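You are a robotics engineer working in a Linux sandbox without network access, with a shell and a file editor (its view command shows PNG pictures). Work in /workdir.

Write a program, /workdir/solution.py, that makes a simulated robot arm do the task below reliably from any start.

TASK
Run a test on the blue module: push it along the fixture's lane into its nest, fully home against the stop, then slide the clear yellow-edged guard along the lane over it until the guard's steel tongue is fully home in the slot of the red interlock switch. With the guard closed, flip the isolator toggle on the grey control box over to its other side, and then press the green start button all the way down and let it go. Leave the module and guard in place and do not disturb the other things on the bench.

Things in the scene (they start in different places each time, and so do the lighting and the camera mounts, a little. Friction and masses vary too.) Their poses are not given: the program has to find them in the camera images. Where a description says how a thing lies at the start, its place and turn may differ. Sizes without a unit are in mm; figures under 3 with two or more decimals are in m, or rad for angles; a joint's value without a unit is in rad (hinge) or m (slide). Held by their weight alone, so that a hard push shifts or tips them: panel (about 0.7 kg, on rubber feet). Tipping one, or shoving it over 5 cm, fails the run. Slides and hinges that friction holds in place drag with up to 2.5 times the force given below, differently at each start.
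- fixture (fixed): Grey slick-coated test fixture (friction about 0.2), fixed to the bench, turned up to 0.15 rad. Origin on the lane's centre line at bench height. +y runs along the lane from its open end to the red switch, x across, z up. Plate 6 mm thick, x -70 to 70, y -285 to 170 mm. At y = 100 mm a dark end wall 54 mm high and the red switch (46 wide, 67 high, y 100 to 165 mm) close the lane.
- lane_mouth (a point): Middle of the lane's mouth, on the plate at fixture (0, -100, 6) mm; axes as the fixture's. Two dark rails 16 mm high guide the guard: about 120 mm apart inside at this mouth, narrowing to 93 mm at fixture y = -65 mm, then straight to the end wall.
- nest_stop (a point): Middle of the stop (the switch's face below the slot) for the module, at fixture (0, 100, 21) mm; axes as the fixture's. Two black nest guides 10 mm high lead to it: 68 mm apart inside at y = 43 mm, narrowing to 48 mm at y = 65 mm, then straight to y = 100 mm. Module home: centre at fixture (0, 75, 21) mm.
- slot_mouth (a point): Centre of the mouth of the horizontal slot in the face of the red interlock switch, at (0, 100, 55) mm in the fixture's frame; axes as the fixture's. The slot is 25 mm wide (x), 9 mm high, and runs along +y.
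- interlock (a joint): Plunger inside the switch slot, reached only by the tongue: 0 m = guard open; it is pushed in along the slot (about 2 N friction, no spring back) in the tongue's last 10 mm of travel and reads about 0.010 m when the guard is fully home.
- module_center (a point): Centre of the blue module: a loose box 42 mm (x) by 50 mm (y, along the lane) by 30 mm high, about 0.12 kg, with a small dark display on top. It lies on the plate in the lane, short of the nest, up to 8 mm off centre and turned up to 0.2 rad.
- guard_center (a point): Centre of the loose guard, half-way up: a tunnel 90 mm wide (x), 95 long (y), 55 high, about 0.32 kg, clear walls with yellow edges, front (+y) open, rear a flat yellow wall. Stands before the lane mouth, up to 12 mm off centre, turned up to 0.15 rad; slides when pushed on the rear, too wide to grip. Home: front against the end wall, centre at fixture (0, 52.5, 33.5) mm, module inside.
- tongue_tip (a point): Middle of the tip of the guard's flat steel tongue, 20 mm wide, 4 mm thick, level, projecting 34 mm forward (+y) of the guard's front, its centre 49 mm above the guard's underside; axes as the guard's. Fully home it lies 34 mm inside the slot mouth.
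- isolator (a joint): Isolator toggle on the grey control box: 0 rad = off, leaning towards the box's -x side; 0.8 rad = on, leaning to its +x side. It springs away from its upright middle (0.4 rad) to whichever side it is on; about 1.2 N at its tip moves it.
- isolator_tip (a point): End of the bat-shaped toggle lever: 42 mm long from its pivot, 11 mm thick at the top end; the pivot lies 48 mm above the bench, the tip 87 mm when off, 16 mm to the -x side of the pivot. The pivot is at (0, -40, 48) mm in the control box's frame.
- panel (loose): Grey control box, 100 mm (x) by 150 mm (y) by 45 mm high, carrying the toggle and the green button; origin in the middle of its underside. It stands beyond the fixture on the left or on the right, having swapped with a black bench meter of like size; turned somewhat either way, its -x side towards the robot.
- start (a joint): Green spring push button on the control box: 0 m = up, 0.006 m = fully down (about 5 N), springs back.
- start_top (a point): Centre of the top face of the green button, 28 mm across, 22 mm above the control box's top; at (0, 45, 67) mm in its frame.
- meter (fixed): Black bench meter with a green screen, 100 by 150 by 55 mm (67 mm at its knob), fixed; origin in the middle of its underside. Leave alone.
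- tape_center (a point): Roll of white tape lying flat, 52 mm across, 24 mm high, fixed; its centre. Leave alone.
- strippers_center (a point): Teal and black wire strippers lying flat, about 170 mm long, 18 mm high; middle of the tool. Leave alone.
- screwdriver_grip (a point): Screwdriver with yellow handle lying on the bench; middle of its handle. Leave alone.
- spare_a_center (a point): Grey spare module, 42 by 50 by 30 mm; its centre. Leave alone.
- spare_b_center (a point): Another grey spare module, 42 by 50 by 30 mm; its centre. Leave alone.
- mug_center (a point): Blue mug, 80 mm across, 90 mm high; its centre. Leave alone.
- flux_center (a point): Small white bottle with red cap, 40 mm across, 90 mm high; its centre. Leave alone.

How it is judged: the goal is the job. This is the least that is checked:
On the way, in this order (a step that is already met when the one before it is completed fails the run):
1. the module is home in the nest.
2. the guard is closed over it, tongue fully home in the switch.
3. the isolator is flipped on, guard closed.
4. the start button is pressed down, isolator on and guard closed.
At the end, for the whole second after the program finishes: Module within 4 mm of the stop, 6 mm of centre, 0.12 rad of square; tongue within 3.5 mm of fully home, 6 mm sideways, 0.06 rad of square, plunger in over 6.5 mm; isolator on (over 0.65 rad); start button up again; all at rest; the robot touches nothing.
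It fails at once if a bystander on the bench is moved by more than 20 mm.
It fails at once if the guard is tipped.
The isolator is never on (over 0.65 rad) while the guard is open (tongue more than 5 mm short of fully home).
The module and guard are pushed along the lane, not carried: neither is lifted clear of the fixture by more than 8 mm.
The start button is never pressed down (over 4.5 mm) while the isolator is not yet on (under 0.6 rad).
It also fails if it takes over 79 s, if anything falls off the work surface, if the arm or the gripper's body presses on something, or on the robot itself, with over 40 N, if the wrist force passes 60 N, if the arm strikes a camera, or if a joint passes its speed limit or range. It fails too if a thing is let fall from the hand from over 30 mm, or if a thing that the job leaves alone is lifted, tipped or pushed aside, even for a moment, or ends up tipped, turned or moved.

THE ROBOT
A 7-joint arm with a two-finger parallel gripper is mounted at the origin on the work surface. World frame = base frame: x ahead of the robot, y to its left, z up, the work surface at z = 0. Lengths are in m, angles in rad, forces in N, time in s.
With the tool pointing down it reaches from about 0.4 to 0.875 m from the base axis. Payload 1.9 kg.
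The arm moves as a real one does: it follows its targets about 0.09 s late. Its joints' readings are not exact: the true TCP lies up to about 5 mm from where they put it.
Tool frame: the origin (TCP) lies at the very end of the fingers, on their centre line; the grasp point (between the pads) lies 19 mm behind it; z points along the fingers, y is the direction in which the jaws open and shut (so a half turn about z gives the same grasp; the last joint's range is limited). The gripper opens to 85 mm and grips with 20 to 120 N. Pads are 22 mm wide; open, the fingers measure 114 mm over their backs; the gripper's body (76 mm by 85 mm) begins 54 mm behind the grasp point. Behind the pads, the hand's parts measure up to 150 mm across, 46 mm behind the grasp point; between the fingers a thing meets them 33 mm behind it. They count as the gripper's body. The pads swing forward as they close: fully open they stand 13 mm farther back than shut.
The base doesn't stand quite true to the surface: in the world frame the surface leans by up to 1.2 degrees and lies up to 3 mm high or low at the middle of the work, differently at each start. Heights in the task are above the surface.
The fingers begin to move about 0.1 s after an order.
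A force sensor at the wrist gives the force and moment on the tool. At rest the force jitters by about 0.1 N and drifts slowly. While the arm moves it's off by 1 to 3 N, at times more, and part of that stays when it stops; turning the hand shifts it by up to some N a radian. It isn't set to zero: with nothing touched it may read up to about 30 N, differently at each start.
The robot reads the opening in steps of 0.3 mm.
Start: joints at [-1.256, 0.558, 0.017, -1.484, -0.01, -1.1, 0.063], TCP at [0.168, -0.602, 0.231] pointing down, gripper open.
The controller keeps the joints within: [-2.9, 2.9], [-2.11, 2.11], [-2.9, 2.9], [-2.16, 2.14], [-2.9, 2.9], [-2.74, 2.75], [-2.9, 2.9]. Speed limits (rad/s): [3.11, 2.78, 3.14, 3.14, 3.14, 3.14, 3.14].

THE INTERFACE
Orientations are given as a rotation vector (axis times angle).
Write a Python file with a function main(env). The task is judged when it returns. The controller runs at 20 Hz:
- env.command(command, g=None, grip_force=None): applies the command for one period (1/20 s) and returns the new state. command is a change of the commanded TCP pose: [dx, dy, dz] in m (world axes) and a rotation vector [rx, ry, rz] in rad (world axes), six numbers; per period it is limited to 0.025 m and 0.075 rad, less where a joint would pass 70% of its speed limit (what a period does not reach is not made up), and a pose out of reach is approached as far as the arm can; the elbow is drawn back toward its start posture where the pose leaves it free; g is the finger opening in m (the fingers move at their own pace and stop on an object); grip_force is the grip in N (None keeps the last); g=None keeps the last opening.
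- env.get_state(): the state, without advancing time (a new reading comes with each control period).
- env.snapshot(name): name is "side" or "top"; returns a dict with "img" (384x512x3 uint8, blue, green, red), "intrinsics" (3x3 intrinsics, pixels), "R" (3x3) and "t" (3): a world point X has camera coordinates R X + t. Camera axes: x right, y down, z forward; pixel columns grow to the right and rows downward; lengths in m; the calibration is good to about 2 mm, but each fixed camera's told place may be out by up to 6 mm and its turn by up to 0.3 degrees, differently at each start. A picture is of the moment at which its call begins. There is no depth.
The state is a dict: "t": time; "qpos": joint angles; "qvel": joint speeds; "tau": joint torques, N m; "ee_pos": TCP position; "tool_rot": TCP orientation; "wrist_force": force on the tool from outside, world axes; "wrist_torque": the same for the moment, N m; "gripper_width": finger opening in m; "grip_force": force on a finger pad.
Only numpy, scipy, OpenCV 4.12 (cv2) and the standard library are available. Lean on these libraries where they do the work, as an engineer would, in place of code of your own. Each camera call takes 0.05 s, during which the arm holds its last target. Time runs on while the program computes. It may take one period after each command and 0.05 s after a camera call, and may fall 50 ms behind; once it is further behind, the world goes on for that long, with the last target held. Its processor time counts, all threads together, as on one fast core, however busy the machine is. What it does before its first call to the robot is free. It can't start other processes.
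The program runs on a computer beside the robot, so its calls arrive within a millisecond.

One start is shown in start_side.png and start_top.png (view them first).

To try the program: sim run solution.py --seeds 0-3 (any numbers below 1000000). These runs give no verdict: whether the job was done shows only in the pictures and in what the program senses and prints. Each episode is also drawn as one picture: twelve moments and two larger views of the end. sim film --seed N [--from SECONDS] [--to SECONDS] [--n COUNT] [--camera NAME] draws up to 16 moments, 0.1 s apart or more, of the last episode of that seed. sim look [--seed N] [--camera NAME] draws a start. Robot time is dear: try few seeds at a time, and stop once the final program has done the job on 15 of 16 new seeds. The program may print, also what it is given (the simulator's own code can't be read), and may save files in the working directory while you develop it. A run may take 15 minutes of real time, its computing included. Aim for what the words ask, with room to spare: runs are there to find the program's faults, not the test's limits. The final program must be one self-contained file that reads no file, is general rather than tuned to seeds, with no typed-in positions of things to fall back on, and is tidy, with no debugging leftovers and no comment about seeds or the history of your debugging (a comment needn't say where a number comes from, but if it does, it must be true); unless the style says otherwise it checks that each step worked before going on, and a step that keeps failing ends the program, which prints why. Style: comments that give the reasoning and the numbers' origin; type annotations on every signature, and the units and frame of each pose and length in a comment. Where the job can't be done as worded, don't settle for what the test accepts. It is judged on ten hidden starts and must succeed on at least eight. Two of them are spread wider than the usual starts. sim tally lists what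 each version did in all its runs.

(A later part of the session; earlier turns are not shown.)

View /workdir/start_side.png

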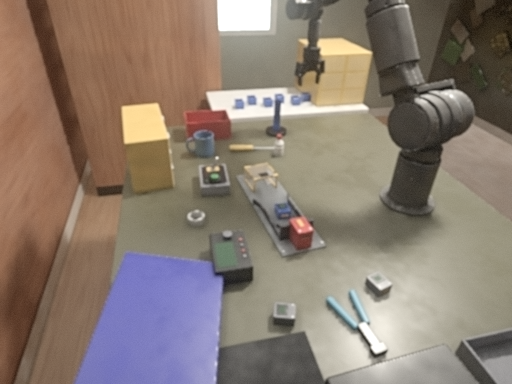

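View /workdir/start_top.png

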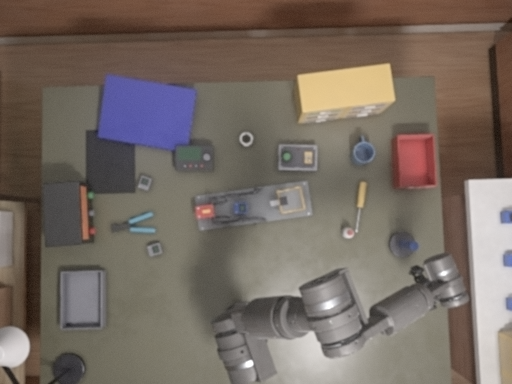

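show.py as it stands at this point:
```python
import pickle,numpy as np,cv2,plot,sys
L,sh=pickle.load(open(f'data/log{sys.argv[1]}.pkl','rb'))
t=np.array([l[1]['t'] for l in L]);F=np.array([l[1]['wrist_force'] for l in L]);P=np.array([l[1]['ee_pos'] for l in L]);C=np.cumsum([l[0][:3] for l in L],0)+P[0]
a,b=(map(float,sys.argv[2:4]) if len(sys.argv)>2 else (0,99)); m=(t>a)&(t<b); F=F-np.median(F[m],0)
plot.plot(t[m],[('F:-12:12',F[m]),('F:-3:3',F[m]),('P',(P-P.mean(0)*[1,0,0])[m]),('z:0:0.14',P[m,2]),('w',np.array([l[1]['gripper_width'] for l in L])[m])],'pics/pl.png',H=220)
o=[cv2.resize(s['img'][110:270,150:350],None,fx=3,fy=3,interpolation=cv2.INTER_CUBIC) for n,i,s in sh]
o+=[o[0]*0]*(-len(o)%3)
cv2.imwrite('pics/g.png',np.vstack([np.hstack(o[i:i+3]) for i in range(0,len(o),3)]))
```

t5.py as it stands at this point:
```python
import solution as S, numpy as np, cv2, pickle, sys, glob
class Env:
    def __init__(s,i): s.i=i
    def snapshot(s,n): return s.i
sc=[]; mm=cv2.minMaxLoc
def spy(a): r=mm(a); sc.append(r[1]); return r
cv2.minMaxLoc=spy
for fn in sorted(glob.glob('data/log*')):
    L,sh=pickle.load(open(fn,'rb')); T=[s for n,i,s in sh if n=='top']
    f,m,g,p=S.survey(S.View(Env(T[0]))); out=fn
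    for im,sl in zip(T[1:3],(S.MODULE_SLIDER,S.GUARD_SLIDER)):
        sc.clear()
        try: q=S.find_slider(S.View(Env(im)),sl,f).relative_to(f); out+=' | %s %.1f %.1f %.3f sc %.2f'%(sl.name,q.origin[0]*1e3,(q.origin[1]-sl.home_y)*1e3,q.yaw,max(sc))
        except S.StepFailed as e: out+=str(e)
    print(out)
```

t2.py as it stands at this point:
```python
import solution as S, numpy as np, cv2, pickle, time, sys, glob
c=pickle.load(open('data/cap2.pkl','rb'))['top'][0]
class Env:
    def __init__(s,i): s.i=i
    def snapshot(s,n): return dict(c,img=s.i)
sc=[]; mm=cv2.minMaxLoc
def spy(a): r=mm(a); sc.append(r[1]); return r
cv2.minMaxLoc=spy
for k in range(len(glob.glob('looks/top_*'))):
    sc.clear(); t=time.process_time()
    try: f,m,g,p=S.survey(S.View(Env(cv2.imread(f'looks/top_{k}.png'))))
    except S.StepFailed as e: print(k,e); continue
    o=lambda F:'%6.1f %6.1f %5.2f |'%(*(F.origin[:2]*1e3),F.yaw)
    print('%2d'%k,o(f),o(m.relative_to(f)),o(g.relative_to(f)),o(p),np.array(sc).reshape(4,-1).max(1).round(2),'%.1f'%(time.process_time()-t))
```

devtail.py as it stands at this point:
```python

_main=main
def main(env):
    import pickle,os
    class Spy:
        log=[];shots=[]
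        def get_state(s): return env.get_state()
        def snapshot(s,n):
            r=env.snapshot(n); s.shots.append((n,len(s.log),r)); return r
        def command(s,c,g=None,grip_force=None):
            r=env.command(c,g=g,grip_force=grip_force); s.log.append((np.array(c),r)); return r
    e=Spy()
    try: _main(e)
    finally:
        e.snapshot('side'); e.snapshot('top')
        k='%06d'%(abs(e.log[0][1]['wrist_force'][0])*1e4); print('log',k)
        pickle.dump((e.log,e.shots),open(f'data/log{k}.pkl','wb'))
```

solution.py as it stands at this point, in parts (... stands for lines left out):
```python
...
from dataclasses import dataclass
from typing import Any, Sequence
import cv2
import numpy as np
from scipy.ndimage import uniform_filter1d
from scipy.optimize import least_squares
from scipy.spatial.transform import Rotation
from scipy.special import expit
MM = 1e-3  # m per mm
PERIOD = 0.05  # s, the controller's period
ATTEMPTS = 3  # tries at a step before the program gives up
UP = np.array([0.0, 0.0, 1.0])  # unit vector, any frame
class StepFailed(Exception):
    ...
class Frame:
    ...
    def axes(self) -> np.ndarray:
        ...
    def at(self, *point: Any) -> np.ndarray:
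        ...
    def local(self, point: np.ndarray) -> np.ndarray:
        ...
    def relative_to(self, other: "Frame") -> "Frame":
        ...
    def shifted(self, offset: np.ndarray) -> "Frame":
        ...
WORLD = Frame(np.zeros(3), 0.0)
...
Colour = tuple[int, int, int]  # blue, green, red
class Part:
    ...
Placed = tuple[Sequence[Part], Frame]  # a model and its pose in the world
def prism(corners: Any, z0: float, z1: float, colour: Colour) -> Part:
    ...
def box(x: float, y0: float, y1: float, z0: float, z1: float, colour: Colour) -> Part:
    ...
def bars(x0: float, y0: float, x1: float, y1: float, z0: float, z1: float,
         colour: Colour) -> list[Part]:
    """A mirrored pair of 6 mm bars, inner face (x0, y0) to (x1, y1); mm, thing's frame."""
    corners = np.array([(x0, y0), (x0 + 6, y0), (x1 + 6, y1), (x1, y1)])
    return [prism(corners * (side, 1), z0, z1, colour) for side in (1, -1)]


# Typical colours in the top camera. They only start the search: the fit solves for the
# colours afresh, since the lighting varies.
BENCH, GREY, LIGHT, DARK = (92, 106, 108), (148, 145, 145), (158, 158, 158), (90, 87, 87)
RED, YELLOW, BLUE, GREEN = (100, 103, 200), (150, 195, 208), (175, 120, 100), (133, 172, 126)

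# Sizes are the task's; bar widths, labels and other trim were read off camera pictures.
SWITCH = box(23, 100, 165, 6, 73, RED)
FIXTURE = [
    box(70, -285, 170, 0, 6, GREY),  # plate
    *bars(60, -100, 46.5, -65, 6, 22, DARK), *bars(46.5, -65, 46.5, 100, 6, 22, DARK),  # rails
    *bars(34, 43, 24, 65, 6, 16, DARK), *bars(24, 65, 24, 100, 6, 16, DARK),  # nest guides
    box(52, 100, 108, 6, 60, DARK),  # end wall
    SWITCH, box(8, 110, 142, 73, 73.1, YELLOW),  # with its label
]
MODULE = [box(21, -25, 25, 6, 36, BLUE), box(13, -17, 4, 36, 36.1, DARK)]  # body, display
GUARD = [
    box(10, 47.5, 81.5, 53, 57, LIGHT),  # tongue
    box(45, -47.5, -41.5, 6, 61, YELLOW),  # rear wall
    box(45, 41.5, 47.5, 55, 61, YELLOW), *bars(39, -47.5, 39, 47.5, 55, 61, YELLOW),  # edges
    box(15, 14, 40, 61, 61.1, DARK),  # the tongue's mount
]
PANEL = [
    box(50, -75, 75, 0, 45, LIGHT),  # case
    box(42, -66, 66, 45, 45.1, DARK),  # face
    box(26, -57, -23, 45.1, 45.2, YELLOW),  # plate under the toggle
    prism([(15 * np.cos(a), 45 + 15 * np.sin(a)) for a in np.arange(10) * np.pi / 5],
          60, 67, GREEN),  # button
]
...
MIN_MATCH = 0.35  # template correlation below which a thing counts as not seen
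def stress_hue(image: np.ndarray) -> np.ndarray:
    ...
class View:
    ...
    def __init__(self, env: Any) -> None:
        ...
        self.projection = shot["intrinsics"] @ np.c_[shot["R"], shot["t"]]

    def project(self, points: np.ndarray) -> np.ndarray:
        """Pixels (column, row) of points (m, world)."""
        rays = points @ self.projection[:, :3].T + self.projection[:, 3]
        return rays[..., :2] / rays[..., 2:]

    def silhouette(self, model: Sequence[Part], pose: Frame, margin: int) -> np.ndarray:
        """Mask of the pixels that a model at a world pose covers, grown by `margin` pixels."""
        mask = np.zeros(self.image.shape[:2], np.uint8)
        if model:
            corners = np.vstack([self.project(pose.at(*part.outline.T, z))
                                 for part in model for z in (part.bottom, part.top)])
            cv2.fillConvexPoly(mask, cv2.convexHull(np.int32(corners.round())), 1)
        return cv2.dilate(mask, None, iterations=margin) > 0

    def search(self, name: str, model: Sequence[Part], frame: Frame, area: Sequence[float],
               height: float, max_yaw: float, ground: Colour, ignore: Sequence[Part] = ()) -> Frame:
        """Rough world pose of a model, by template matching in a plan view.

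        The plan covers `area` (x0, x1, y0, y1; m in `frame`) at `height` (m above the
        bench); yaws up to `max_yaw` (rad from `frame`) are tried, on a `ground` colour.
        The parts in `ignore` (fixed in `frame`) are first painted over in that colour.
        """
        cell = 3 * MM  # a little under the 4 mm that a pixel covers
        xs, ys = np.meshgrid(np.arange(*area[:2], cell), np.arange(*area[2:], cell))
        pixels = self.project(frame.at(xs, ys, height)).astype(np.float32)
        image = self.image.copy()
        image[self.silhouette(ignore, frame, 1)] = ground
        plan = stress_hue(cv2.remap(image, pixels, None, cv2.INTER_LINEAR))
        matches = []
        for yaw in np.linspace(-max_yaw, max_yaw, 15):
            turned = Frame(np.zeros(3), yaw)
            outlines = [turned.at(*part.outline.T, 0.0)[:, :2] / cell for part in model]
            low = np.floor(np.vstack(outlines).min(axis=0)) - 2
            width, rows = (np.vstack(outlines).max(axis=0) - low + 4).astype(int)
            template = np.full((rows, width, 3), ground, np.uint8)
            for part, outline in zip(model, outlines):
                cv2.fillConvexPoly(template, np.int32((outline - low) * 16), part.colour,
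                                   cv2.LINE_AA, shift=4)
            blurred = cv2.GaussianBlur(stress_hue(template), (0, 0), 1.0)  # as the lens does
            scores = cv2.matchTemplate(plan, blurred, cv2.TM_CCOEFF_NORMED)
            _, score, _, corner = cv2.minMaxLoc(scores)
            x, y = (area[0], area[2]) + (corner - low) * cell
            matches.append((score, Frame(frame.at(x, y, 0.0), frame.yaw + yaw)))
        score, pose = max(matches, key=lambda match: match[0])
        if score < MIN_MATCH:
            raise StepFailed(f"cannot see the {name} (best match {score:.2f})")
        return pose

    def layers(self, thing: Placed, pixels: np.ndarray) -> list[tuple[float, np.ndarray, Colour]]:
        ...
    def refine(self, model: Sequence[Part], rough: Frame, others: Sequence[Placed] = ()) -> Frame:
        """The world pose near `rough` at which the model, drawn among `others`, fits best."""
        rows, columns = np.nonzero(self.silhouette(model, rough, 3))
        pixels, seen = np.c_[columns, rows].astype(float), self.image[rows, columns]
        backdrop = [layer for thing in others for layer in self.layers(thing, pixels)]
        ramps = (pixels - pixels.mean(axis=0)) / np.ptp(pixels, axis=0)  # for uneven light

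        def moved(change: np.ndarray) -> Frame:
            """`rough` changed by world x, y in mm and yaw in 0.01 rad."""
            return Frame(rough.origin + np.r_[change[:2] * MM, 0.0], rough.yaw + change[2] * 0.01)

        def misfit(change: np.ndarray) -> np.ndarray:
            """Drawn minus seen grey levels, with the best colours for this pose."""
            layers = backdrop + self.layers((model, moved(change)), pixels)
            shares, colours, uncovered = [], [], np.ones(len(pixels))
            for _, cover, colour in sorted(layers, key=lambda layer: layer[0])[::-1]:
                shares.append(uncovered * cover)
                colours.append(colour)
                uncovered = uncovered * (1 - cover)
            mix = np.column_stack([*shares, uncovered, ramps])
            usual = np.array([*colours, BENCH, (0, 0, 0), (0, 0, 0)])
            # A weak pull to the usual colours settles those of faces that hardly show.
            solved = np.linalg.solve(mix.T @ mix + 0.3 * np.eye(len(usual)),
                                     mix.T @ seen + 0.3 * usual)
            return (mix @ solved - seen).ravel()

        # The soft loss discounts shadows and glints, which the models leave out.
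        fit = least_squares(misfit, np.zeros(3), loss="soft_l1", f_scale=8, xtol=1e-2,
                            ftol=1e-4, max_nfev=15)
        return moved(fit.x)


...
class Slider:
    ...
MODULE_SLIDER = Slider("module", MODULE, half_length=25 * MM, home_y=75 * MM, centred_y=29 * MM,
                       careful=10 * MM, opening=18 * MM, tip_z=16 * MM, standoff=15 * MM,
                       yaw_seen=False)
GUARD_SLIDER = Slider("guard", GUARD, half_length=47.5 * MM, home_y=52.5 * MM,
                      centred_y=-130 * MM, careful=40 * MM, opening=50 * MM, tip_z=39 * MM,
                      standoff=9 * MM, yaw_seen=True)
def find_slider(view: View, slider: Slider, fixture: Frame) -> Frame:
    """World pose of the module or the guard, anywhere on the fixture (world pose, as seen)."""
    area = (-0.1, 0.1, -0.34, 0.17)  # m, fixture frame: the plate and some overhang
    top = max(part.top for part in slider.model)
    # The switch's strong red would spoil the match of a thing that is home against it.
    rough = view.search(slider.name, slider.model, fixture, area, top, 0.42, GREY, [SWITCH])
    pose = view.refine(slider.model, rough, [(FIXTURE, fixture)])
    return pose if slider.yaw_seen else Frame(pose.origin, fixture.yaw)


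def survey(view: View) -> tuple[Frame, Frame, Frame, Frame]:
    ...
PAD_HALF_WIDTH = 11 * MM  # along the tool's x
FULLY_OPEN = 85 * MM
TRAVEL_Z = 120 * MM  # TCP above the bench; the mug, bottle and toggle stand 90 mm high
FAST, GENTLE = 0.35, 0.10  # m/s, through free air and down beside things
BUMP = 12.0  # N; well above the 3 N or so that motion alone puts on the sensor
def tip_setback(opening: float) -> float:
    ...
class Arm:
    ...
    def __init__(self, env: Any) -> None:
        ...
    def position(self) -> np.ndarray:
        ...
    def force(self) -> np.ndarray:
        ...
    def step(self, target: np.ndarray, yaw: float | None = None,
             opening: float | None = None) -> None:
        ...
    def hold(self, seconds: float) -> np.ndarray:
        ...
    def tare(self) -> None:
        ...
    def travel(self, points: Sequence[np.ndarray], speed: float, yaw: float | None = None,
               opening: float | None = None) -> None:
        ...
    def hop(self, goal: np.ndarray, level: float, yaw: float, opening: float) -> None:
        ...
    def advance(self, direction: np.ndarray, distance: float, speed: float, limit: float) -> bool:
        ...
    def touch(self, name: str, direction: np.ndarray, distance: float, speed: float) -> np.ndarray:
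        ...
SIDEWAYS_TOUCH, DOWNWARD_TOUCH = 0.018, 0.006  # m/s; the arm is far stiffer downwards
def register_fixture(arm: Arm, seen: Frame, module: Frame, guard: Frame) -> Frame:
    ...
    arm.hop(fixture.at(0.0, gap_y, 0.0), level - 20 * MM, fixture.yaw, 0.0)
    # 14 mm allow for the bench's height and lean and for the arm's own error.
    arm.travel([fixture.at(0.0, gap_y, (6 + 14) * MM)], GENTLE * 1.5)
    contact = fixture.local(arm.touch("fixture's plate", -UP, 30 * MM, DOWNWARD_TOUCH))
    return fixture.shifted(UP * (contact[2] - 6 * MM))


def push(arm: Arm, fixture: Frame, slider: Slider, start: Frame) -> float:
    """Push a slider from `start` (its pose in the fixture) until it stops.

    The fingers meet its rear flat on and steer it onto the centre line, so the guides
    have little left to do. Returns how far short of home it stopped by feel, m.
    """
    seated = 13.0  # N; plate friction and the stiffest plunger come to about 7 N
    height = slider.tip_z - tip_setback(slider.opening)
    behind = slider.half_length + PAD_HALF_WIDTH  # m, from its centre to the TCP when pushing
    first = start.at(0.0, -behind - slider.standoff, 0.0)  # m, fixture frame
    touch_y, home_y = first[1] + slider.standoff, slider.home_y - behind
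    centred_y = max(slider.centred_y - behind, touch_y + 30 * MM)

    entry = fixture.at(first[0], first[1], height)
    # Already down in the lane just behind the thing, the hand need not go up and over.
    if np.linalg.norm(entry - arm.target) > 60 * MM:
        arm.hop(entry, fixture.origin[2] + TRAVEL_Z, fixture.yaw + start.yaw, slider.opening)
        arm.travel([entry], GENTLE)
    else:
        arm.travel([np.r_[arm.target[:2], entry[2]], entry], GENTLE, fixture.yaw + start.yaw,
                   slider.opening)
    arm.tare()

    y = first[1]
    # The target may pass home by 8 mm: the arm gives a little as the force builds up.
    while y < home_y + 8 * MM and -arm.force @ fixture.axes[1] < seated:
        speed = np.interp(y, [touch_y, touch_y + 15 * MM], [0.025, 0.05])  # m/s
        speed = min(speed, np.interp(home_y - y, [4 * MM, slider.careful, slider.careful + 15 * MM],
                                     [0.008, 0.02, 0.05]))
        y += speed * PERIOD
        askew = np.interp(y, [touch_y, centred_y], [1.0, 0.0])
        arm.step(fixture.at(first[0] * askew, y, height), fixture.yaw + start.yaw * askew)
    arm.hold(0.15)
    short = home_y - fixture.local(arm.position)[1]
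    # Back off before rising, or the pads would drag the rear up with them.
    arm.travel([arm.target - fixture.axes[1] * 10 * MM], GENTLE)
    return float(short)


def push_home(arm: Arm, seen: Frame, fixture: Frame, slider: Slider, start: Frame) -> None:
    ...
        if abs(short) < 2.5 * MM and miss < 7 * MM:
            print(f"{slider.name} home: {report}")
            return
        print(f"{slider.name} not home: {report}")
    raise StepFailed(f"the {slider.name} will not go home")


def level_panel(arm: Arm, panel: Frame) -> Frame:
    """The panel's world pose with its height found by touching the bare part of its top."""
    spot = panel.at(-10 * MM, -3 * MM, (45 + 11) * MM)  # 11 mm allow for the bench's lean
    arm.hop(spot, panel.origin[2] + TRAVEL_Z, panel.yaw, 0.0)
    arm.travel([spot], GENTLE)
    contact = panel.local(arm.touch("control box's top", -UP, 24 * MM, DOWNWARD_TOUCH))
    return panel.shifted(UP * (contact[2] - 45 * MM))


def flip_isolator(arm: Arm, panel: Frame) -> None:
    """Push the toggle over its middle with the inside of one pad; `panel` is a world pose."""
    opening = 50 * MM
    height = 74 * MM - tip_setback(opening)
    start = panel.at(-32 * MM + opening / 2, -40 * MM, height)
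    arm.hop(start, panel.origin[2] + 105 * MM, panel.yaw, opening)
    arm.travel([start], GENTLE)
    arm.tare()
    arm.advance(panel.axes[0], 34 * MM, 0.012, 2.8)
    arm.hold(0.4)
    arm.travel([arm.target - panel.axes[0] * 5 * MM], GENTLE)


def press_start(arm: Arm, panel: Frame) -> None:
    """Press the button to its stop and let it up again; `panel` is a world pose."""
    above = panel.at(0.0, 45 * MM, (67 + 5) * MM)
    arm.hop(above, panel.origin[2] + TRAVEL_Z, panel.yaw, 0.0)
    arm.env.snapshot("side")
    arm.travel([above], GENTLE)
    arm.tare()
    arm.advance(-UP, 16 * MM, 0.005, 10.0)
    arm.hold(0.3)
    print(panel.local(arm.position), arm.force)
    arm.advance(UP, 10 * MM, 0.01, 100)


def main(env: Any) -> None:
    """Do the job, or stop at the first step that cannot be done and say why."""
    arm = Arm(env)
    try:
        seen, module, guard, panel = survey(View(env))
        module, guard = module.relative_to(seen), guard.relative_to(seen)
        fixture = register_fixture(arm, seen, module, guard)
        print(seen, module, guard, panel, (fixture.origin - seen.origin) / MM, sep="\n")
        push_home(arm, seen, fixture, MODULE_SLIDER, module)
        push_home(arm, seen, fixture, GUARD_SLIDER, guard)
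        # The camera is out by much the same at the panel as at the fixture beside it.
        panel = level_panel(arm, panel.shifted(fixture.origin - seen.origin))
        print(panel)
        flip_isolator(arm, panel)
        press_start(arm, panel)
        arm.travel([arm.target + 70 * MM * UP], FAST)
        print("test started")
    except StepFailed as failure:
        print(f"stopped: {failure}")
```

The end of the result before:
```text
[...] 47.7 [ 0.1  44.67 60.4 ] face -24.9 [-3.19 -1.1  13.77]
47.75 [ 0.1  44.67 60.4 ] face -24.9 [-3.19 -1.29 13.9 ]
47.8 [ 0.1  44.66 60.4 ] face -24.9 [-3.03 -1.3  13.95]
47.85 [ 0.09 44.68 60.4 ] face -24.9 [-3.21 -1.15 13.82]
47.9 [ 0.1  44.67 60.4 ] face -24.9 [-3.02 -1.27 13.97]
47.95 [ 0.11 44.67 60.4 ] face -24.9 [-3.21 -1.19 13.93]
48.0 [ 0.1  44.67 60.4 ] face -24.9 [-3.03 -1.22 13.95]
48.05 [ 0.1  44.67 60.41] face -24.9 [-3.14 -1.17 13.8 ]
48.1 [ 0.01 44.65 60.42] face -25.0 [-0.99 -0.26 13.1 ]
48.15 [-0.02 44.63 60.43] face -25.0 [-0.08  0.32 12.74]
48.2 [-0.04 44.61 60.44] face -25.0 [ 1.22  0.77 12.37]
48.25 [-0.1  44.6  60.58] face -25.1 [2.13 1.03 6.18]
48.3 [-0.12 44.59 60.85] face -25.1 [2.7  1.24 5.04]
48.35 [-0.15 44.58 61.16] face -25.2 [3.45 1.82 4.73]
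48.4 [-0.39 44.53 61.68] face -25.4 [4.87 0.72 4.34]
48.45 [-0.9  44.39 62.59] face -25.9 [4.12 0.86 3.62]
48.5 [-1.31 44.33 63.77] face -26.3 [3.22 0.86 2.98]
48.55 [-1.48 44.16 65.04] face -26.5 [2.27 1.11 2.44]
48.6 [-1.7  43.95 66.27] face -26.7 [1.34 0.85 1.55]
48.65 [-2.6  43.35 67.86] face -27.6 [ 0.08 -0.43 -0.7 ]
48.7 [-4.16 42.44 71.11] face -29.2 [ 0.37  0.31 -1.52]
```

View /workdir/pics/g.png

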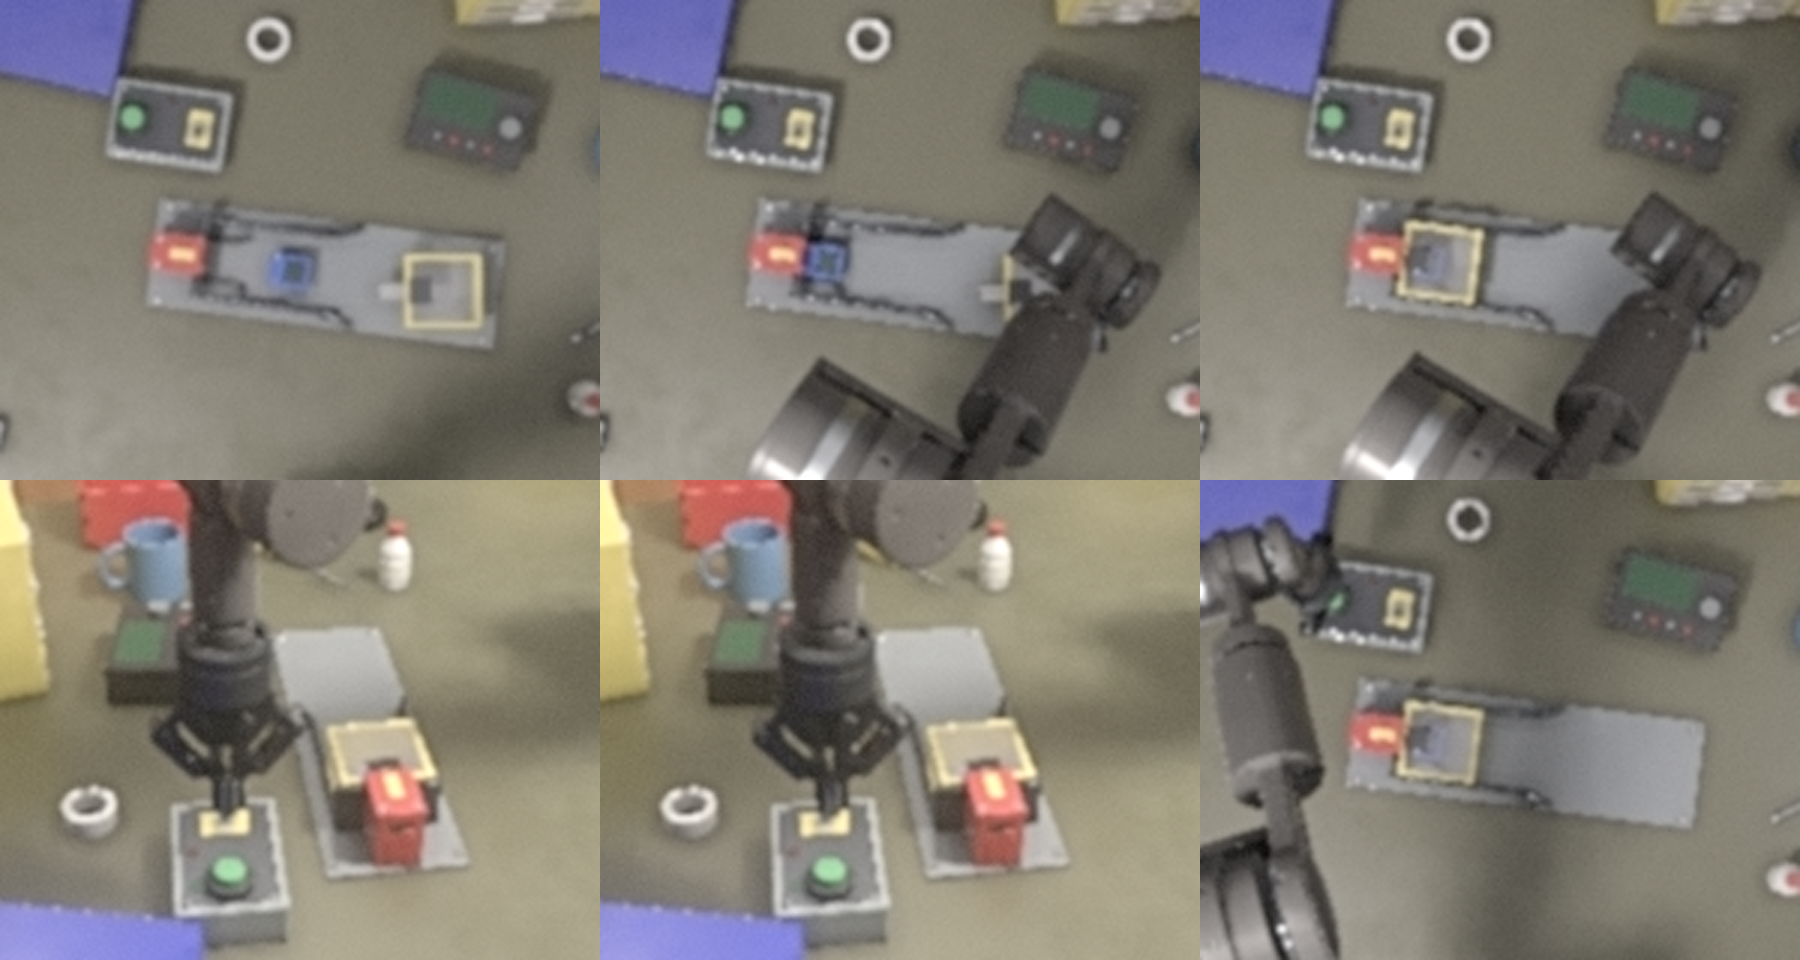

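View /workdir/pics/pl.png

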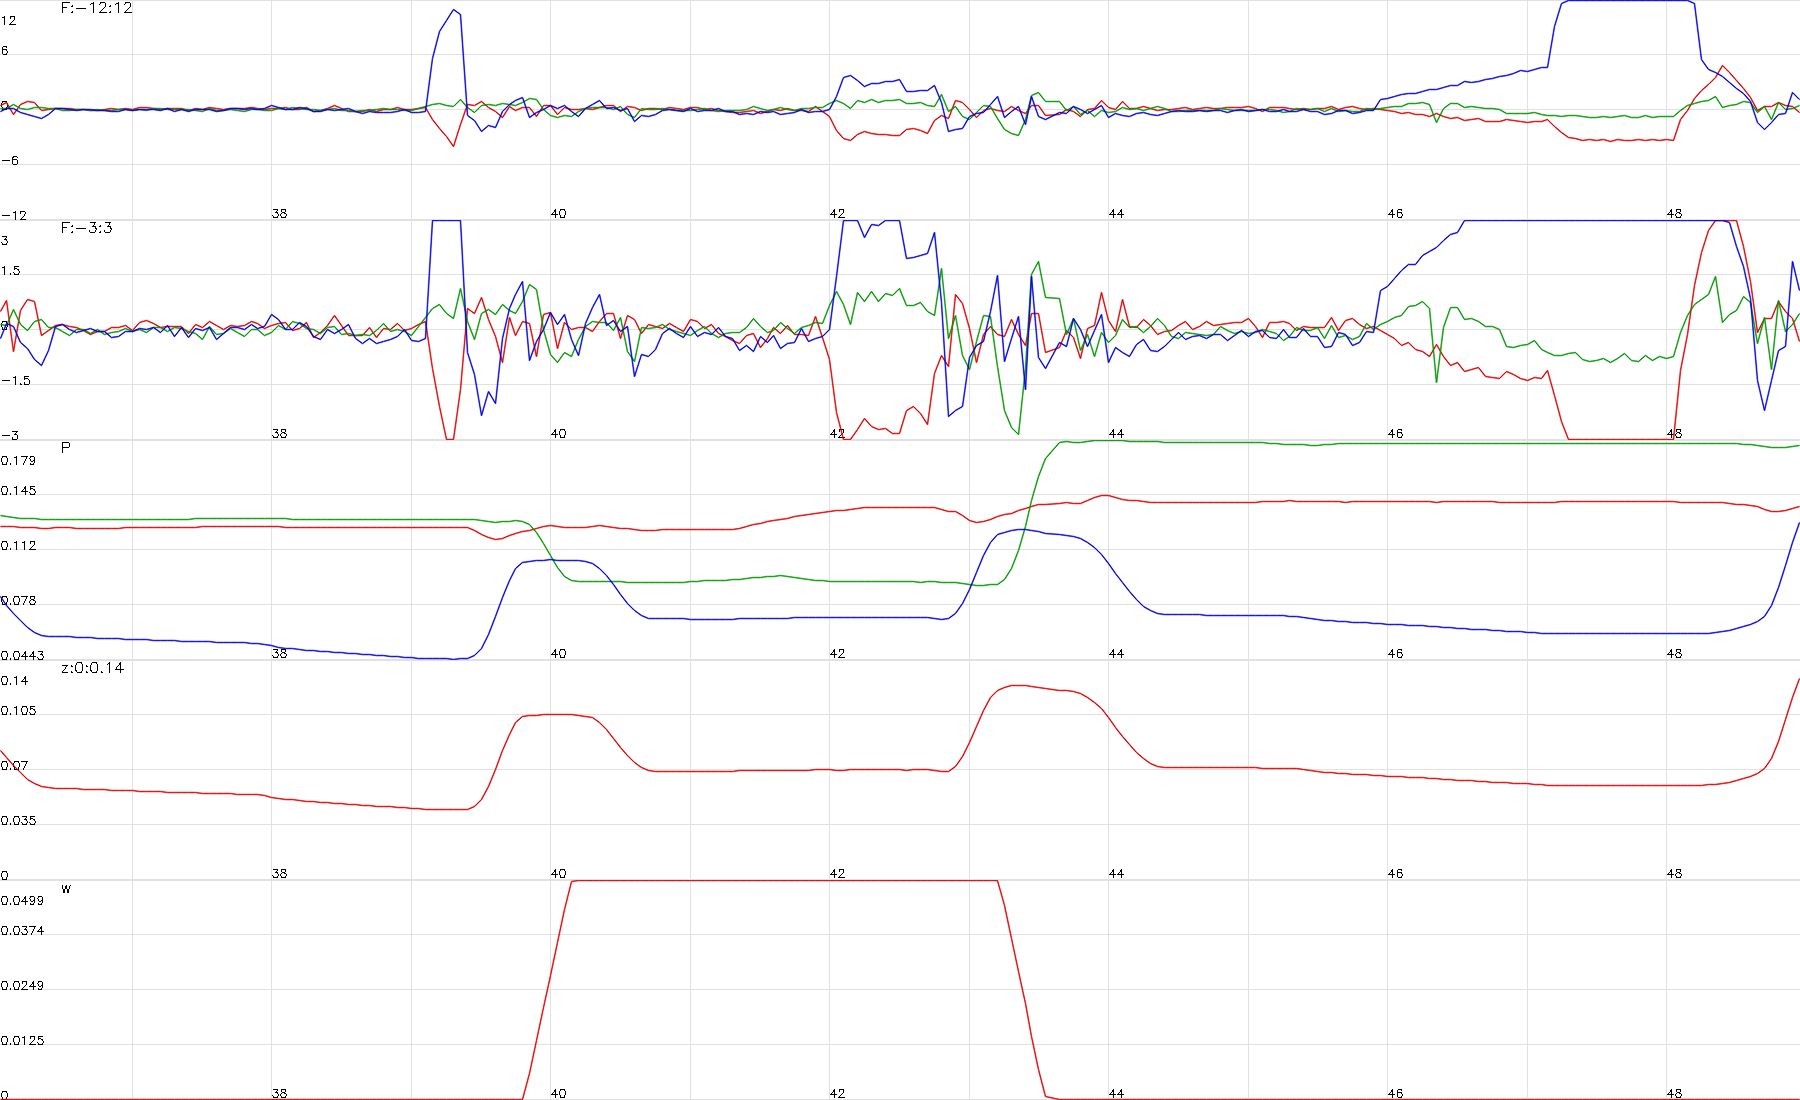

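```bash
cd /workdir; python3 - <<'E'
s=open('solution.py').read()
a=s.index("def flip_isolator"); b=s.index("def main")
s=s[:a]+'''def flip_isolator(arm: Arm, panel: Frame) -> None:
    """Push the toggle over its middle with the inside of one pad; `panel` is a world pose.

    It is on if the pad felt the lever and then, past the middle, feels it no longer.
    """
    opening = 50 * MM  # the other finger stays clear of the lever's whole swing
    off_x = -21.5 * MM  # panel frame: the near side of the 11 mm tip, 16 mm off the pivot
    stroke = 21 * MM  # 16 mm to the middle and 5 past; its on stop is some 28 mm away
    push_axis = panel.axes[0]

    def pad_at(x: float) -> np.ndarray:
        """TCP (m, world) that puts the pad's face at `x` (m, panel frame)."""
        # The tip climbs as the lever rights itself, at first 0.55 mm per mm. The pad
        # climbs as steeply, or its grip would hold the tip down and shove the box instead.
        tips_z = min(68 * MM + 0.55 * (x - off_x), 77 * MM)
        return panel.at(x + opening / 2, -40 * MM, tips_z - tip_setback(opening))

    start_x = off_x - 12 * MM
    arm.hop(pad_at(start_x), panel.origin[2] + 105 * MM, panel.yaw, opening)
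    for _ in range(ATTEMPTS):
        arm.travel([pad_at(start_x)], GENTLE)
        arm.tare()
        x, end_x, felt_x, forces = start_x, off_x + stroke, None, [0.0, 0.0]
        # The lever needs about 1.2 N; much over 3 N at this height would rock the box.
        while x < end_x and forces[-1] < 3.2:
            x += 0.012 * PERIOD
            arm.step(pad_at(x))
            forces.append(-arm.force @ push_axis)
            if felt_x is None and min(forces[-3:]) > 0.5:  # N, twice the noise
                felt_x = panel.local(arm.position)[0] - opening / 2 - 1 * MM  # 2 periods ago
                end_x = np.clip(felt_x, off_x - 4 * MM, off_x + 4 * MM) + stroke
        arm.hold(0.2)
        left = -arm.hold(0.2) @ push_axis
        reached_x = panel.local(arm.position)[0] - opening / 2
        print(felt_x, reached_x, left, np.round(forces, 1))
        if felt_x is not None and reached_x - felt_x > 17 * MM and left < 0.7:
            print(f"isolator on: lever met at x = {felt_x / MM:.1f} mm, "
                  f"gone at {reached_x / MM:.1f} mm")
            arm.travel([arm.target - push_axis * 4 * MM], GENTLE)
            return
        print(f"isolator not confirmed: {max(forces):.1f} N at most, {left:.1f} N at the end")
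    raise StepFailed("the isolator will not flip")


def press_start(arm: Arm, panel: Frame) -> None:
    """Press the button to its stop and let it up again; `panel` is a world pose."""
    top_z, down_z = 67 * MM, 61 * MM  # the button's top when up and when down, panel frame
    above = panel.at(0.0, 45 * MM, top_z + 4 * MM)
    arm.hop(above, panel.origin[2] + 110 * MM, panel.yaw, 0.0)
    for _ in range(ATTEMPTS):
        arm.travel([above], GENTLE)
        arm.tare()
        # Twice the spring's 5 N can only come from the button's stop.
        stopped = arm.advance(-UP, 16 * MM, DOWNWARD_TOUCH, 10.0)
        arm.hold(0.3)
        short = panel.local(arm.position)[2] - down_z
        # A button that springs back still presses on the fingers when they are half-way up.
        while panel.local(arm.position)[2] < down_z + short + 2.5 * MM:
            arm.step(arm.target + UP * 0.01 * PERIOD)
        follows = arm.force @ UP > 1.0
        arm.travel([arm.target + 15 * MM * UP], GENTLE)
        if stopped and abs(short) < 2 * MM and follows:
            print(f"start pressed {(top_z - down_z - short) / MM:.1f} mm to its stop and released")
            return
        print(f"start not confirmed: {short / MM:.1f} mm short, sprang back: {follows}")
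    raise StepFailed("the start button will not go down and up")


'''+s[b:]
open('solution.py','w').write(s)
E
python3 - <<'E'
s=open('/workdir/devtail.py').read()
s=s.replace("    try: _main(e)\n","""    try:
        _main(e); a=Arm(e); a.travel([a.target+[0,-.12,.08]],.3)
""")
open('/workdir/devtail.py','w').write(s)
E
cat solution.py devtail.py > dev.py; sim run dev.py --seeds 2
```

```text
seed 2: ran (37.21 s, 0.66 s of it while the program computed)
  peaks (forces smoothed over 0.04 s; joint_speed as a share of its limit): {'wrist_N': 21.12, 'joint_speed': 0.3}
  printed:
    Frame(origin=array([ 0.42929682, -0.07677065,  0.        ]), yaw=np.float64(-0.12261007446654724))
    Frame(origin=array([ 0.00155038, -0.00787965,  0.        ]), yaw=np.float64(0.0006381851019356538))
    Frame(origin=array([-0.00518841, -0.20994146,  0.        ]), yaw=np.float64(-0.10848180376959878))
    Frame(origin=array([ 0.5935817 , -0.12296153,  0.        ]), yaw=np.float64(-0.06566340564663811))
    [-6.63936158 -5.55353248 -0.99245531]
    module not home: -0.4 mm short by feel; 17.8 mm and 0.00 rad from home by eye
    module not home: -0.4 mm short by feel; 18.2 mm and 0.00 rad from home by eye
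    module not home: -0.4 mm short by feel; 18.7 mm and 0.00 rad from home by eye
    stopped: the module will not go home
    log 003188
seed 2 drawn, picture: /workdir/pics/film_8_2.png
1 run
```

```bash
cd /workdir; python3 show.py 003188; python3 t5.py; python3 - <<'E'
import pickle,cv2,numpy as np,glob,solution as S
class Env:
    def __init__(s,i): s.i=i
    def snapshot(s,n): return s.i
def flat(v,f,xr,y0,y1,z,s):
    Y,X=np.meshgrid(np.arange(y1,y0,-1/s)/1e3,np.arange(xr,-xr,-1/s)/1e3)
    return cv2.remap(v.image,v.project(f.at(X,Y,z)).astype('f4'),None,cv2.INTER_CUBIC)
o=[]
for fn in sorted(glob.glob('data/log*')):
    L,sh=pickle.load(open(fn,'rb')); T=[s for n,i,s in sh if n=='top']
    f=S.survey(S.View(Env(T[0])))[0]; v=S.View(Env(T[1])); im=flat(v,f,60,0,170,.036,3)
    print(v.search('m',S.MODULE,f,(-.1,.1,-.34,.17),.036,.42,S.GREY,[S.SWITCH]).relative_to(f))
    cv2.rectangle(im,(70*3,39*3),(120*3,81*3),(0,255,255)); o.append(im)
cv2.imwrite('pics/f.png',np.hstack(o).clip(0,255).astype('u1'))
E
```

View /workdir/pics/f.png

```text
data/log003188.pkl | module -8.7 -15.5 0.000 sc 0.47cannot see the guard (best match 0.31)
data/log004817.pkl | module -3.2 -1.3 0.000 sc 0.65 | guard -1.5 1.7 -0.012 sc 0.72
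data/log035205.pkl | module 2.1 2.5 0.000 sc 0.49 | guard 0.4 4.6 0.005 sc 0.70
Frame(origin=array([-0.004,  0.068,  0.   ]), yaw=np.float64(0.3))
Frame(origin=array([-0.004,  0.068,  0.   ]), yaw=np.float64(0.3))
Frame(origin=array([0.002, 0.065, 0.   ]), yaw=np.float64(0.42))
```

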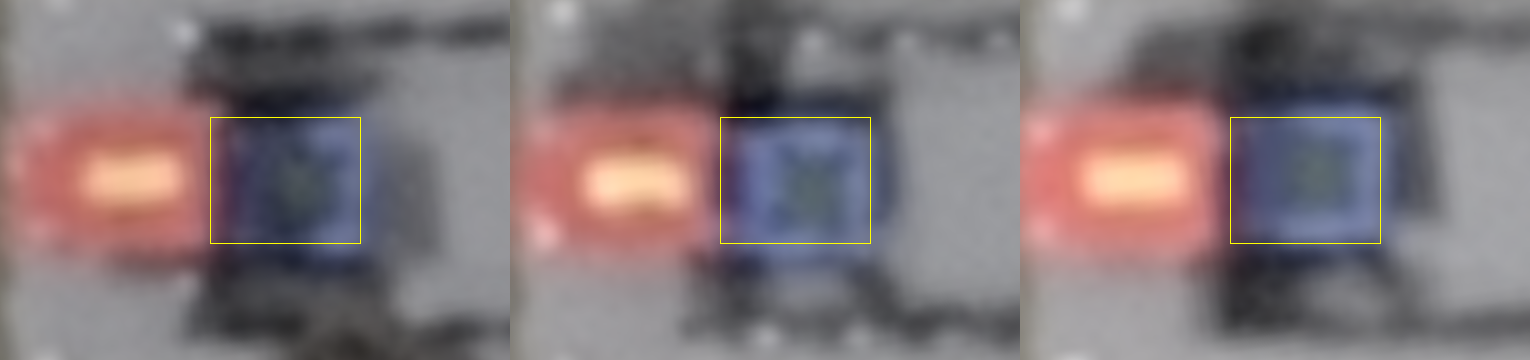

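```bash
cd /workdir; python3 - <<'E'
s=open('solution.py').read()
s=s.replace(''', ground: Colour, ignore: Sequence[Part] = ()) -> Frame:''',''', ground: Colour) -> Frame:''')
s=s.replace('''        The parts in `ignore` (fixed in `frame`) are first painted over in that colour.
''','')
s=s.replace('''        image = self.image.copy()
        image[self.silhouette(ignore, frame, 1)] = ground
        plan = stress_hue(cv2.remap(image,''','''        plan = stress_hue(cv2.remap(self.image,''')
a=s.index("    def silhouette"); b=s.index("    def search"); s=s[:a]+s[b:]
s=s.replace("        rows, columns = np.nonzero(self.silhouette(model, rough, 3))\n",'''        corners = np.vstack([self.project(rough.at(*part.outline.T, z))
                             for part in model for z in (part.bottom, part.top)])
        mask = np.zeros(self.image.shape[:2], np.uint8)
        cv2.fillConvexPoly(mask, cv2.convexHull(np.int32(corners.round())), 1)
        rows, columns = np.nonzero(cv2.dilate(mask, None, iterations=3))  # 3 pixels around it
''')
s=s.replace("SWITCH = box(23, 100, 165, 6, 73, RED)\n","").replace("    SWITCH, box(8, 110, 142, 73, 73.1, YELLOW),  # with its label","    box(23, 100, 165, 6, 73, RED),  # switch\n    box(8, 110, 142, 73, 73.1, YELLOW),  # its label")
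s=s.replace("    # The switch's strong red would spoil the match of a thing that is home against it.\n","").replace(", GREY, [SWITCH])",", GREY)")
s=s.replace('''"""World pose of the module or the guard, anywhere on the fixture (world pose, as seen)."""
    area = (-0.1, 0.1, -0.34, 0.17)  # m, fixture frame: the plate and some overhang''','''"""World pose of the module or the guard on the fixture (world pose, as seen)."""
    area = (-0.1, 0.1, -0.34, 0.11)  # m, fixture frame: the plate up to the end wall, and more''')
a=s.index("def push(arm"); b=s.index("def level_panel")
s=s[:a]+'''def push(arm: Arm, fixture: Frame, slider: Slider, start: Frame, lane_x: float) -> float:
    """Push a slider from `start` (its pose in the fixture) until it stops.

    The fingers meet its rear flat on and steer it onto the line `lane_x` (m, fixture frame),
    so the guides have little left to do. Returns how far short of home it stopped, m.
    """
    seated = 13.0  # N; plate friction and the stiffest plunger come to about 7 N
    height = slider.tip_z - tip_setback(slider.opening)  # m, of the TCP above the bench
    behind = slider.half_length + PAD_HALF_WIDTH  # m, from its centre to the TCP when pushing
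    # The TCP's x and y (m, fixture frame): coming down, meeting it, on the line, at home.
    first_x, y, _ = start.at(0.0, -behind - slider.standoff, 0.0)
    touch_y, home_y = y + slider.standoff, slider.home_y - behind
    centred_y = max(slider.centred_y - behind, touch_y + 10 * MM)

    entry, yaw = fixture.at(first_x, y, height), fixture.yaw + start.yaw
    # If it is down in the lane behind the slider already, the hand need not go up and over.
    if -20 * MM < y - fixture.local(arm.target)[1]:
        arm.travel([np.r_[arm.target[:2], entry[2]], entry], GENTLE, yaw, slider.opening)
    else:
        arm.hop(entry, fixture.origin[2] + TRAVEL_Z, yaw, slider.opening)
        arm.travel([entry], GENTLE)
    arm.tare()

    # The target may pass home by 10 mm: the arm gives a little as the force builds up.
    while -arm.force @ fixture.axes[1] < seated:
        if y > home_y + 10 * MM:
            raise StepFailed(f"the {slider.name} is no longer in front of the fingers")
        # Meet it gently, cruise, then slow down so that the stop is met with little force.
        speed = min(np.interp(y, [touch_y, touch_y + 15 * MM], [0.025, 0.05]),  # m/s
                    np.interp(home_y - y, [4 * MM, slider.careful, slider.careful + 15 * MM],
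                              [0.008, 0.02, 0.05]))
        y += speed * PERIOD
        askew = np.interp(y, [touch_y, centred_y], [1.0, 0.0])
        arm.step(fixture.at(lane_x + (first_x - lane_x) * askew, y, height),
                 fixture.yaw + start.yaw * askew)
    short = home_y - fixture.local(arm.position)[1]
    # Back off before rising, or the pads would drag its rear up with them.
    arm.travel([arm.target - fixture.axes[1] * 12 * MM], GENTLE)
    return float(short)


def push_home(arm: Arm, fixture: Frame, slider: Slider, start: Frame) -> None:
    """Push a slider home from `start` (its pose in the fixture; `fixture` is a world pose).

    Home is judged by feel, which is finer than the camera: the fingers must come to a hard
    stop just the slider's length from the switch's face, which they have touched before.
    """
    # A slider that snags on a guide or the slot is tried again a little to either side.
    for lane_x in (0.0, 3 * MM, -3 * MM):
        short = push(arm, fixture, slider, start, lane_x)
        if abs(short) < 2 * MM:
            print(f"{slider.name} home: stopped {short / MM:.1f} mm short")
            return
        print(f"{slider.name} not home: stopped {short / MM:.1f} mm short")
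        start = Frame(np.array([lane_x, slider.home_y - short, 0.0]), 0.0)
    raise StepFailed(f"the {slider.name} will not go home")


'''+s[b:]
s=s.replace("push_home(arm, seen, fixture","push_home(arm, fixture")
open('solution.py','w').write(s)
E
cat solution.py devtail.py > dev.py; sim run dev.py --seeds 2; OMP_NUM_THREADS=1 python3 t2.py | cut -c1-100
```

```text
seed 2: ran (47.96 s, 0.66 s of it while the program computed)
  peaks (forces smoothed over 0.04 s; joint_speed as a share of its limit): {'wrist_N': 21.12, 'joint_speed': 0.3}
  printed:
    Frame(origin=array([ 0.42929682, -0.07677065,  0.        ]), yaw=np.float64(-0.12261007446654724))
    Frame(origin=array([ 0.00155038, -0.00787965,  0.        ]), yaw=np.float64(0.0006381851019356538))
    Frame(origin=array([-0.00518841, -0.20994146,  0.        ]), yaw=np.float64(-0.10848180376959878))
    Frame(origin=array([ 0.5935817 , -0.12296153,  0.        ]), yaw=np.float64(-0.06566340564663811))
    [-6.63936158 -5.55353248 -0.99245531]
    module home: stopped -0.4 mm short
    guard home: stopped 0.2 mm short
    Frame(origin=array([ 0.58694233, -0.12851506,  0.00106158]), yaw=np.float64(-0.06566340564663811))
    -0.023050992029569846 -0.0015209438464371637 0.3442268884240892 [ 0.   0.   0.1 -0.1 -0.1 -0.1 -0.1 -0.2  0.6  0.4  0.5  0.3  0.1  0.3
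      0.1  0.1  0.3 -0.   0.   0.2  1.2  1.2  1.   1.1  1.   0.9  1.1  1.2
      1.5  0.8  1.1  0.9  1.2  1.5  1.4  1.4  1.4  1.2  0.6  0.9  0.7  0.4
      0.5  0.8  0.3  0.4  0.5  0.6  0.3  0.2  0.2 -0.   0.1  0.3  0.3]
    isolator on: lever met at x = -23.1 mm, gone at -1.5 mm
    start pressed 5.7 mm to its stop and released
    test started
    log 003188
seed 2 drawn, picture: /workdir/pics/film_9_2.png
1 run
 0  495.7  117.0 -0.16 |    2.7   -1.0  0.00 |    0.8 -206.0 -0.15 |  649.6  -77.7 -0.02 | [0.77 0.8
 1  467.1   81.3  0.14 |    3.1   -3.4  0.00 |    9.0 -207.6 -0.13 |  659.4 -169.6  0.13 | [0.77 0.8
 2  419.9  -55.7 -0.16 |    1.9   -7.9 -0.00 |   -4.0 -209.7 -0.11 |  582.4 -107.5 -0.10 | [0.76 0.8
 3  507.2  -11.7  0.00 |    5.1  -19.6 -0.00 |   -0.9 -210.5  0.11 |  677.1  -51.5  0.27 | [0.76 0.8
 4  461.3   86.4 -0.04 |   -1.8   -4.8  0.00 |  -10.0 -215.5 -0.04 |  644.8  -80.1  0.22 | [0.8  0.8
 5  491.1   46.4 -0.07 |   -7.3  -11.9  0.00 |  -12.1 -203.0 -0.09 |  628.1 -248.1  0.05 | [0.75 0.8
 6  477.1   78.1 -0.06 |    5.2   -7.2  0.00 |   -0.3 -219.5  0.09 |  635.1 -220.4  0.03 | [0.81 0.8
 7  504.8 -104.8  0.06 |    0.4   -2.1 -0.00 |    4.9 -204.9  0.10 |  678.3 -154.3  0.05 | [0.76 0.8
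 8  452.3  -17.0 -0.17 |    6.5  -11.6  0.00 |  -12.3 -214.5  0.15 |  643.6  -33.2  0.08 | [0.78 0.8
 9  491.8   38.6  0.09 |    2.9   -2.0 -0.00 |  -11.6 -211.8 -0.14 |  663.9  -63.2  0.23 | [0.74 0.8
10  457.8   27.9 -0.19 |   -6.5   -4.3  0.00 |    6.1 -219.0 -0.12 |  582.9 -202.7 -0.34 | [0.75 0.8
11  469.9  -23.5  0.13 |   -7.7  -18.0  0.00 |  -12.1 -221.2 -0.04 |  644.6  -46.9  0.12 | [0.64 0.8
12  445.9  -23.4 -0.13 |   -1.3  -15.9 -0.00 |   10.6 -206.8  0.01 |  694.3  -28.1  0.09 | [0.76 0.8
13  462.7  -72.3 -0.08 |   -6.9   -1.4 -0.00 |    9.7 -202.1  0.10 |  629.1  -64.2 -0.01 | [0.78 0.8
14  447.4   21.2 -0.02 |    2.9  -10.2 -0.00 |    0.3 -213.3 -0.03 |  653.9 -110.7 -0.08 | [0.77 0.8
15  440.9  -84.2  0.02 |    2.2  -11.1 -0.00 |    1.2 -208.8  0.06 |  609.9  -71.9  0.10 | [0.75 0.8
16  445.0   65.2 -0.05 |    1.8  -18.4  0.00 |  -10.3 -205.4  0.06 |  603.3 -147.8  0.06 | [0.78 0.8
17  454.8  -52.3 -0.17 |    3.1  -17.5  0.00 |    4.8 -221.2  0.01 |  676.6  -97.4  0.24 | [0.78 0.8
18  515.0   17.6 -0.04 |   -3.5   -2.9 -0.00 |  -10.3 -199.5  0.02 |  691.8  -74.5 -0.09 | [0.75 0.8
19  453.4   96.7 -0.16 |   -5.8  -12.3  0.00 |   -9.8 -211.5 -0.13 |  577.0 -130.4 -0.12 | [0.76 0.8
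20  482.8  -19.3 -0.01 |   -2.4  -20.0  0.00 |    3.8 -214.3 -0.07 |  655.4 -246.9 -0.03 | [0.74 0.8
21  403.8  -28.5 -0.13 |    3.4   -2.4 -0.00 |   13.8 -211.3  0.06 |  572.8  -89.1  0.25 | [0.76 0.8
22  499.9  -90.1  0.01 |   -0.0   -5.7 -0.00 |    2.5 -219.5  0.16 |  694.5  -71.5 -0.07 | [0.73 0.8
23  442.3  -26.3 -0.16 |    3.9   -4.0 -0.00 |    7.9 -212.7 -0.04 |  661.1 -255.8 -0.15 | [0.76 0.8
24  484.9  -63.0 -0.04 |    0.9  -10.8 -0.00 |    7.0 -206.6 -0.02 |  681.3 -173.6 -0.12 | [0.77 0.8
25  504.1  -32.4  0.06 |   -2.6   -9.9 -0.00 |    9.2 -210.4  0.13 |  696.6  -10.2  0.24 | [0.78 0.8
26  490.0  -19.3 -0.10 |    7.6   -7.5  0.00 |   -7.2 -214.3 -0.16 |  663.0 -104.0  0.20 | [0.81 0.8
27  497.7  111.7 -0.09 |    8.5   -5.1 -0.00 |   -2.4 -203.9 -0.10 |  643.6 -269.1 -0.18 | [0.77 0.8
28  438.7   -7.3 -0.17 |   -4.7  -12.3  0.00 |    2.7 -204.6  0.09 |  596.3  -73.0 -0.08 | [0.79 0.8
29  496.2   19.3  0.10 |    8.6   -5.8 -0.00 |    0.9 -219.8  0.06 |  684.2 -156.4 -0.11 | [0.78 0.8
30  412.3  -74.3  0.04 |    4.8   -2.9 -0.00 |   -1.7 -212.3  0.04 |  577.8 -143.8  0.07 | [0.77 0.8
31  428.9 -104.8 -0.10 |    2.8  -13.8  0.00 |   -4.9 -203.8  0.06 |  668.5  -95.5 -0.11 | [0.76 0.8
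32  467.6  -54.9  0.09 |    6.4   -6.9  0.00 |   -8.2 -222.3  0.02 |  654.1 -169.9  0.06 | [0.76 0.8
33  488.2  -12.0 -0.14 |   -4.4  -11.3  0.00 |   -6.7 -210.3  0.13 |  675.6  130.1 -0.16 | [0.76 0.8
34  434.5   27.8 -0.17 |   -3.2  -15.9 -0.00 |    7.2 -205.5  0.02 |  691.1  -89.5  0.10 | [0.77 0.8
35  474.2   72.6  0.10 |    2.1  -17.3  0.00 |  -11.6 -216.7  0.14 |  688.6  -74.1 -0.03 | [0.79 0.8
36  447.6  -41.6 -0.07 |    4.3  -11.7 -0.00 |   -2.7 -222.3 -0.03 |  669.0 -188.4 -0.18 | [0.77 0.8
37  478.8  -52.6  0.06 |   -2.7  -11.5 -0.00 |   -6.9 -222.6  0.06 |  682.1 -112.3  0.02 | [0.78 0.8
38  467.1  130.6  0.01 |   -3.4   -0.5 -0.00 |    4.3 -206.1  0.06 |  660.7 -111.9  0.17 | [0.71 0.8
39  485.0   97.9 -0.15 |   -0.5   -3.9 -0.00 |    0.1 -213.1  0.01 |  619.4 -166.0  0.03 | [0.77 0.8
40  439.4  124.2 -0.14 |    3.5   -2.0  0.00 |    2.7 -206.9 -0.12 |  651.7 -203.9 -0.11 | [0.78 0.8
41  441.6   22.5  0.07 |    6.6  -14.1  0.00 |   -1.6 -213.4  0.11 |  679.7 -127.0  0.09 | [0.78 0.8
42  466.9   84.1  0.03 |    0.1   -8.6  0.00 |    6.0 -225.6  0.01 |  678.4  -85.2  0.30 | [0.76 0.8
43  453.1  119.4 -0.14 |   -9.1   -2.8 -0.00 |    5.9 -209.3 -0.06 |  653.3  140.6  0.00 | [0.78 0.8
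44  476.3   84.4  0.15 |   -1.9   -3.2 -0.00 |    5.7 -210.0 -0.03 |  677.9 -190.9 -0.35 | [0.75 0.8
45  476.5   43.1  0.00 |   -4.1  -10.4 -0.01 |  -16.8 -220.6 -0.09 |  664.9  -87.1  0.30 | [0.77 0.8
46  525.0  -25.1  0.03 |    6.2  -17.0 -0.00 |   -1.1 -204.9 -0.01 |  687.2 -130.6  0.12 | [0.76 0.8
47  465.1  -68.3 -0.11 |    8.8  -14.1 -0.00 |    0.9 -221.4  0.09 |  681.7 -199.2 -0.22 | [0.75 0.8
48  474.7   64.8  0.07 |    7.8  -15.1 -0.00 |   12.1 -211.2 -0.14 |  682.1 -142.8 -0.05 | [0.76 0.8
49  424.1  -80.1  0.03 |    4.6  -20.7 -0.00 |    3.1 -222.3  0.03 |  626.4  -69.3  0.10 | [0.75 0.8
50  487.4   95.1 -0.01 |    5.2  -12.5 -0.00 |    7.0 -208.7  0.01 |  701.6  -65.4 -0.13 | [0.74 0.8
51  463.9  -38.0 -0.12 |    3.0  -15.1  0.00 |   -2.9 -211.7  0.09 |  661.8  -39.6  0.42 | [0.77 0.8
52  450.6  -20.8 -0.16 |    1.1    1.8  0.00 |   -6.1 -203.6 -0.00 |  631.6  154.4 -0.14 | [0.8  0.8
53  451.7  114.1  0.13 |   -6.5   -5.2 -0.00 |   12.3 -208.4 -0.06 |  649.5 -168.1 -0.10 | [0.79 0.8
54  450.1  -29.0  0.12 |    0.5   -0.9 -0.00 |   10.6 -203.7  0.02 |  708.5  -88.0  0.08 | [0.81 0.8
55  457.0   13.7 -0.10 |   -3.7   -4.6  0.00 |  -15.2 -210.7  0.02 |  712.6  -77.9  0.25 | [0.74 0.8
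56  479.6  -33.6 -0.08 |    1.3   -7.2  0.00 |  -10.6 -214.4 -0.03 |  653.4 -137.4  0.10 | [0.78 0.8
57  449.7  -77.1 -0.05 |   -3.8  -18.1  0.00 |   -7.3 -218.0 -0.01 |  679.0 -120.3  0.20 | [0.77 0.8
58  478.7  100.8 -0.07 |   -3.8  -17.6 -0.00 |  -12.4 -207.6  0.10 |  644.4 -159.9  0.15 | [0.82 0.8
59  427.7   49.7 -0.08 |   -3.4  -17.8 -0.00 |   -7.1 -206.6  0.07 |  634.5  -94.9 -0.19 | [0.75 0.8
```

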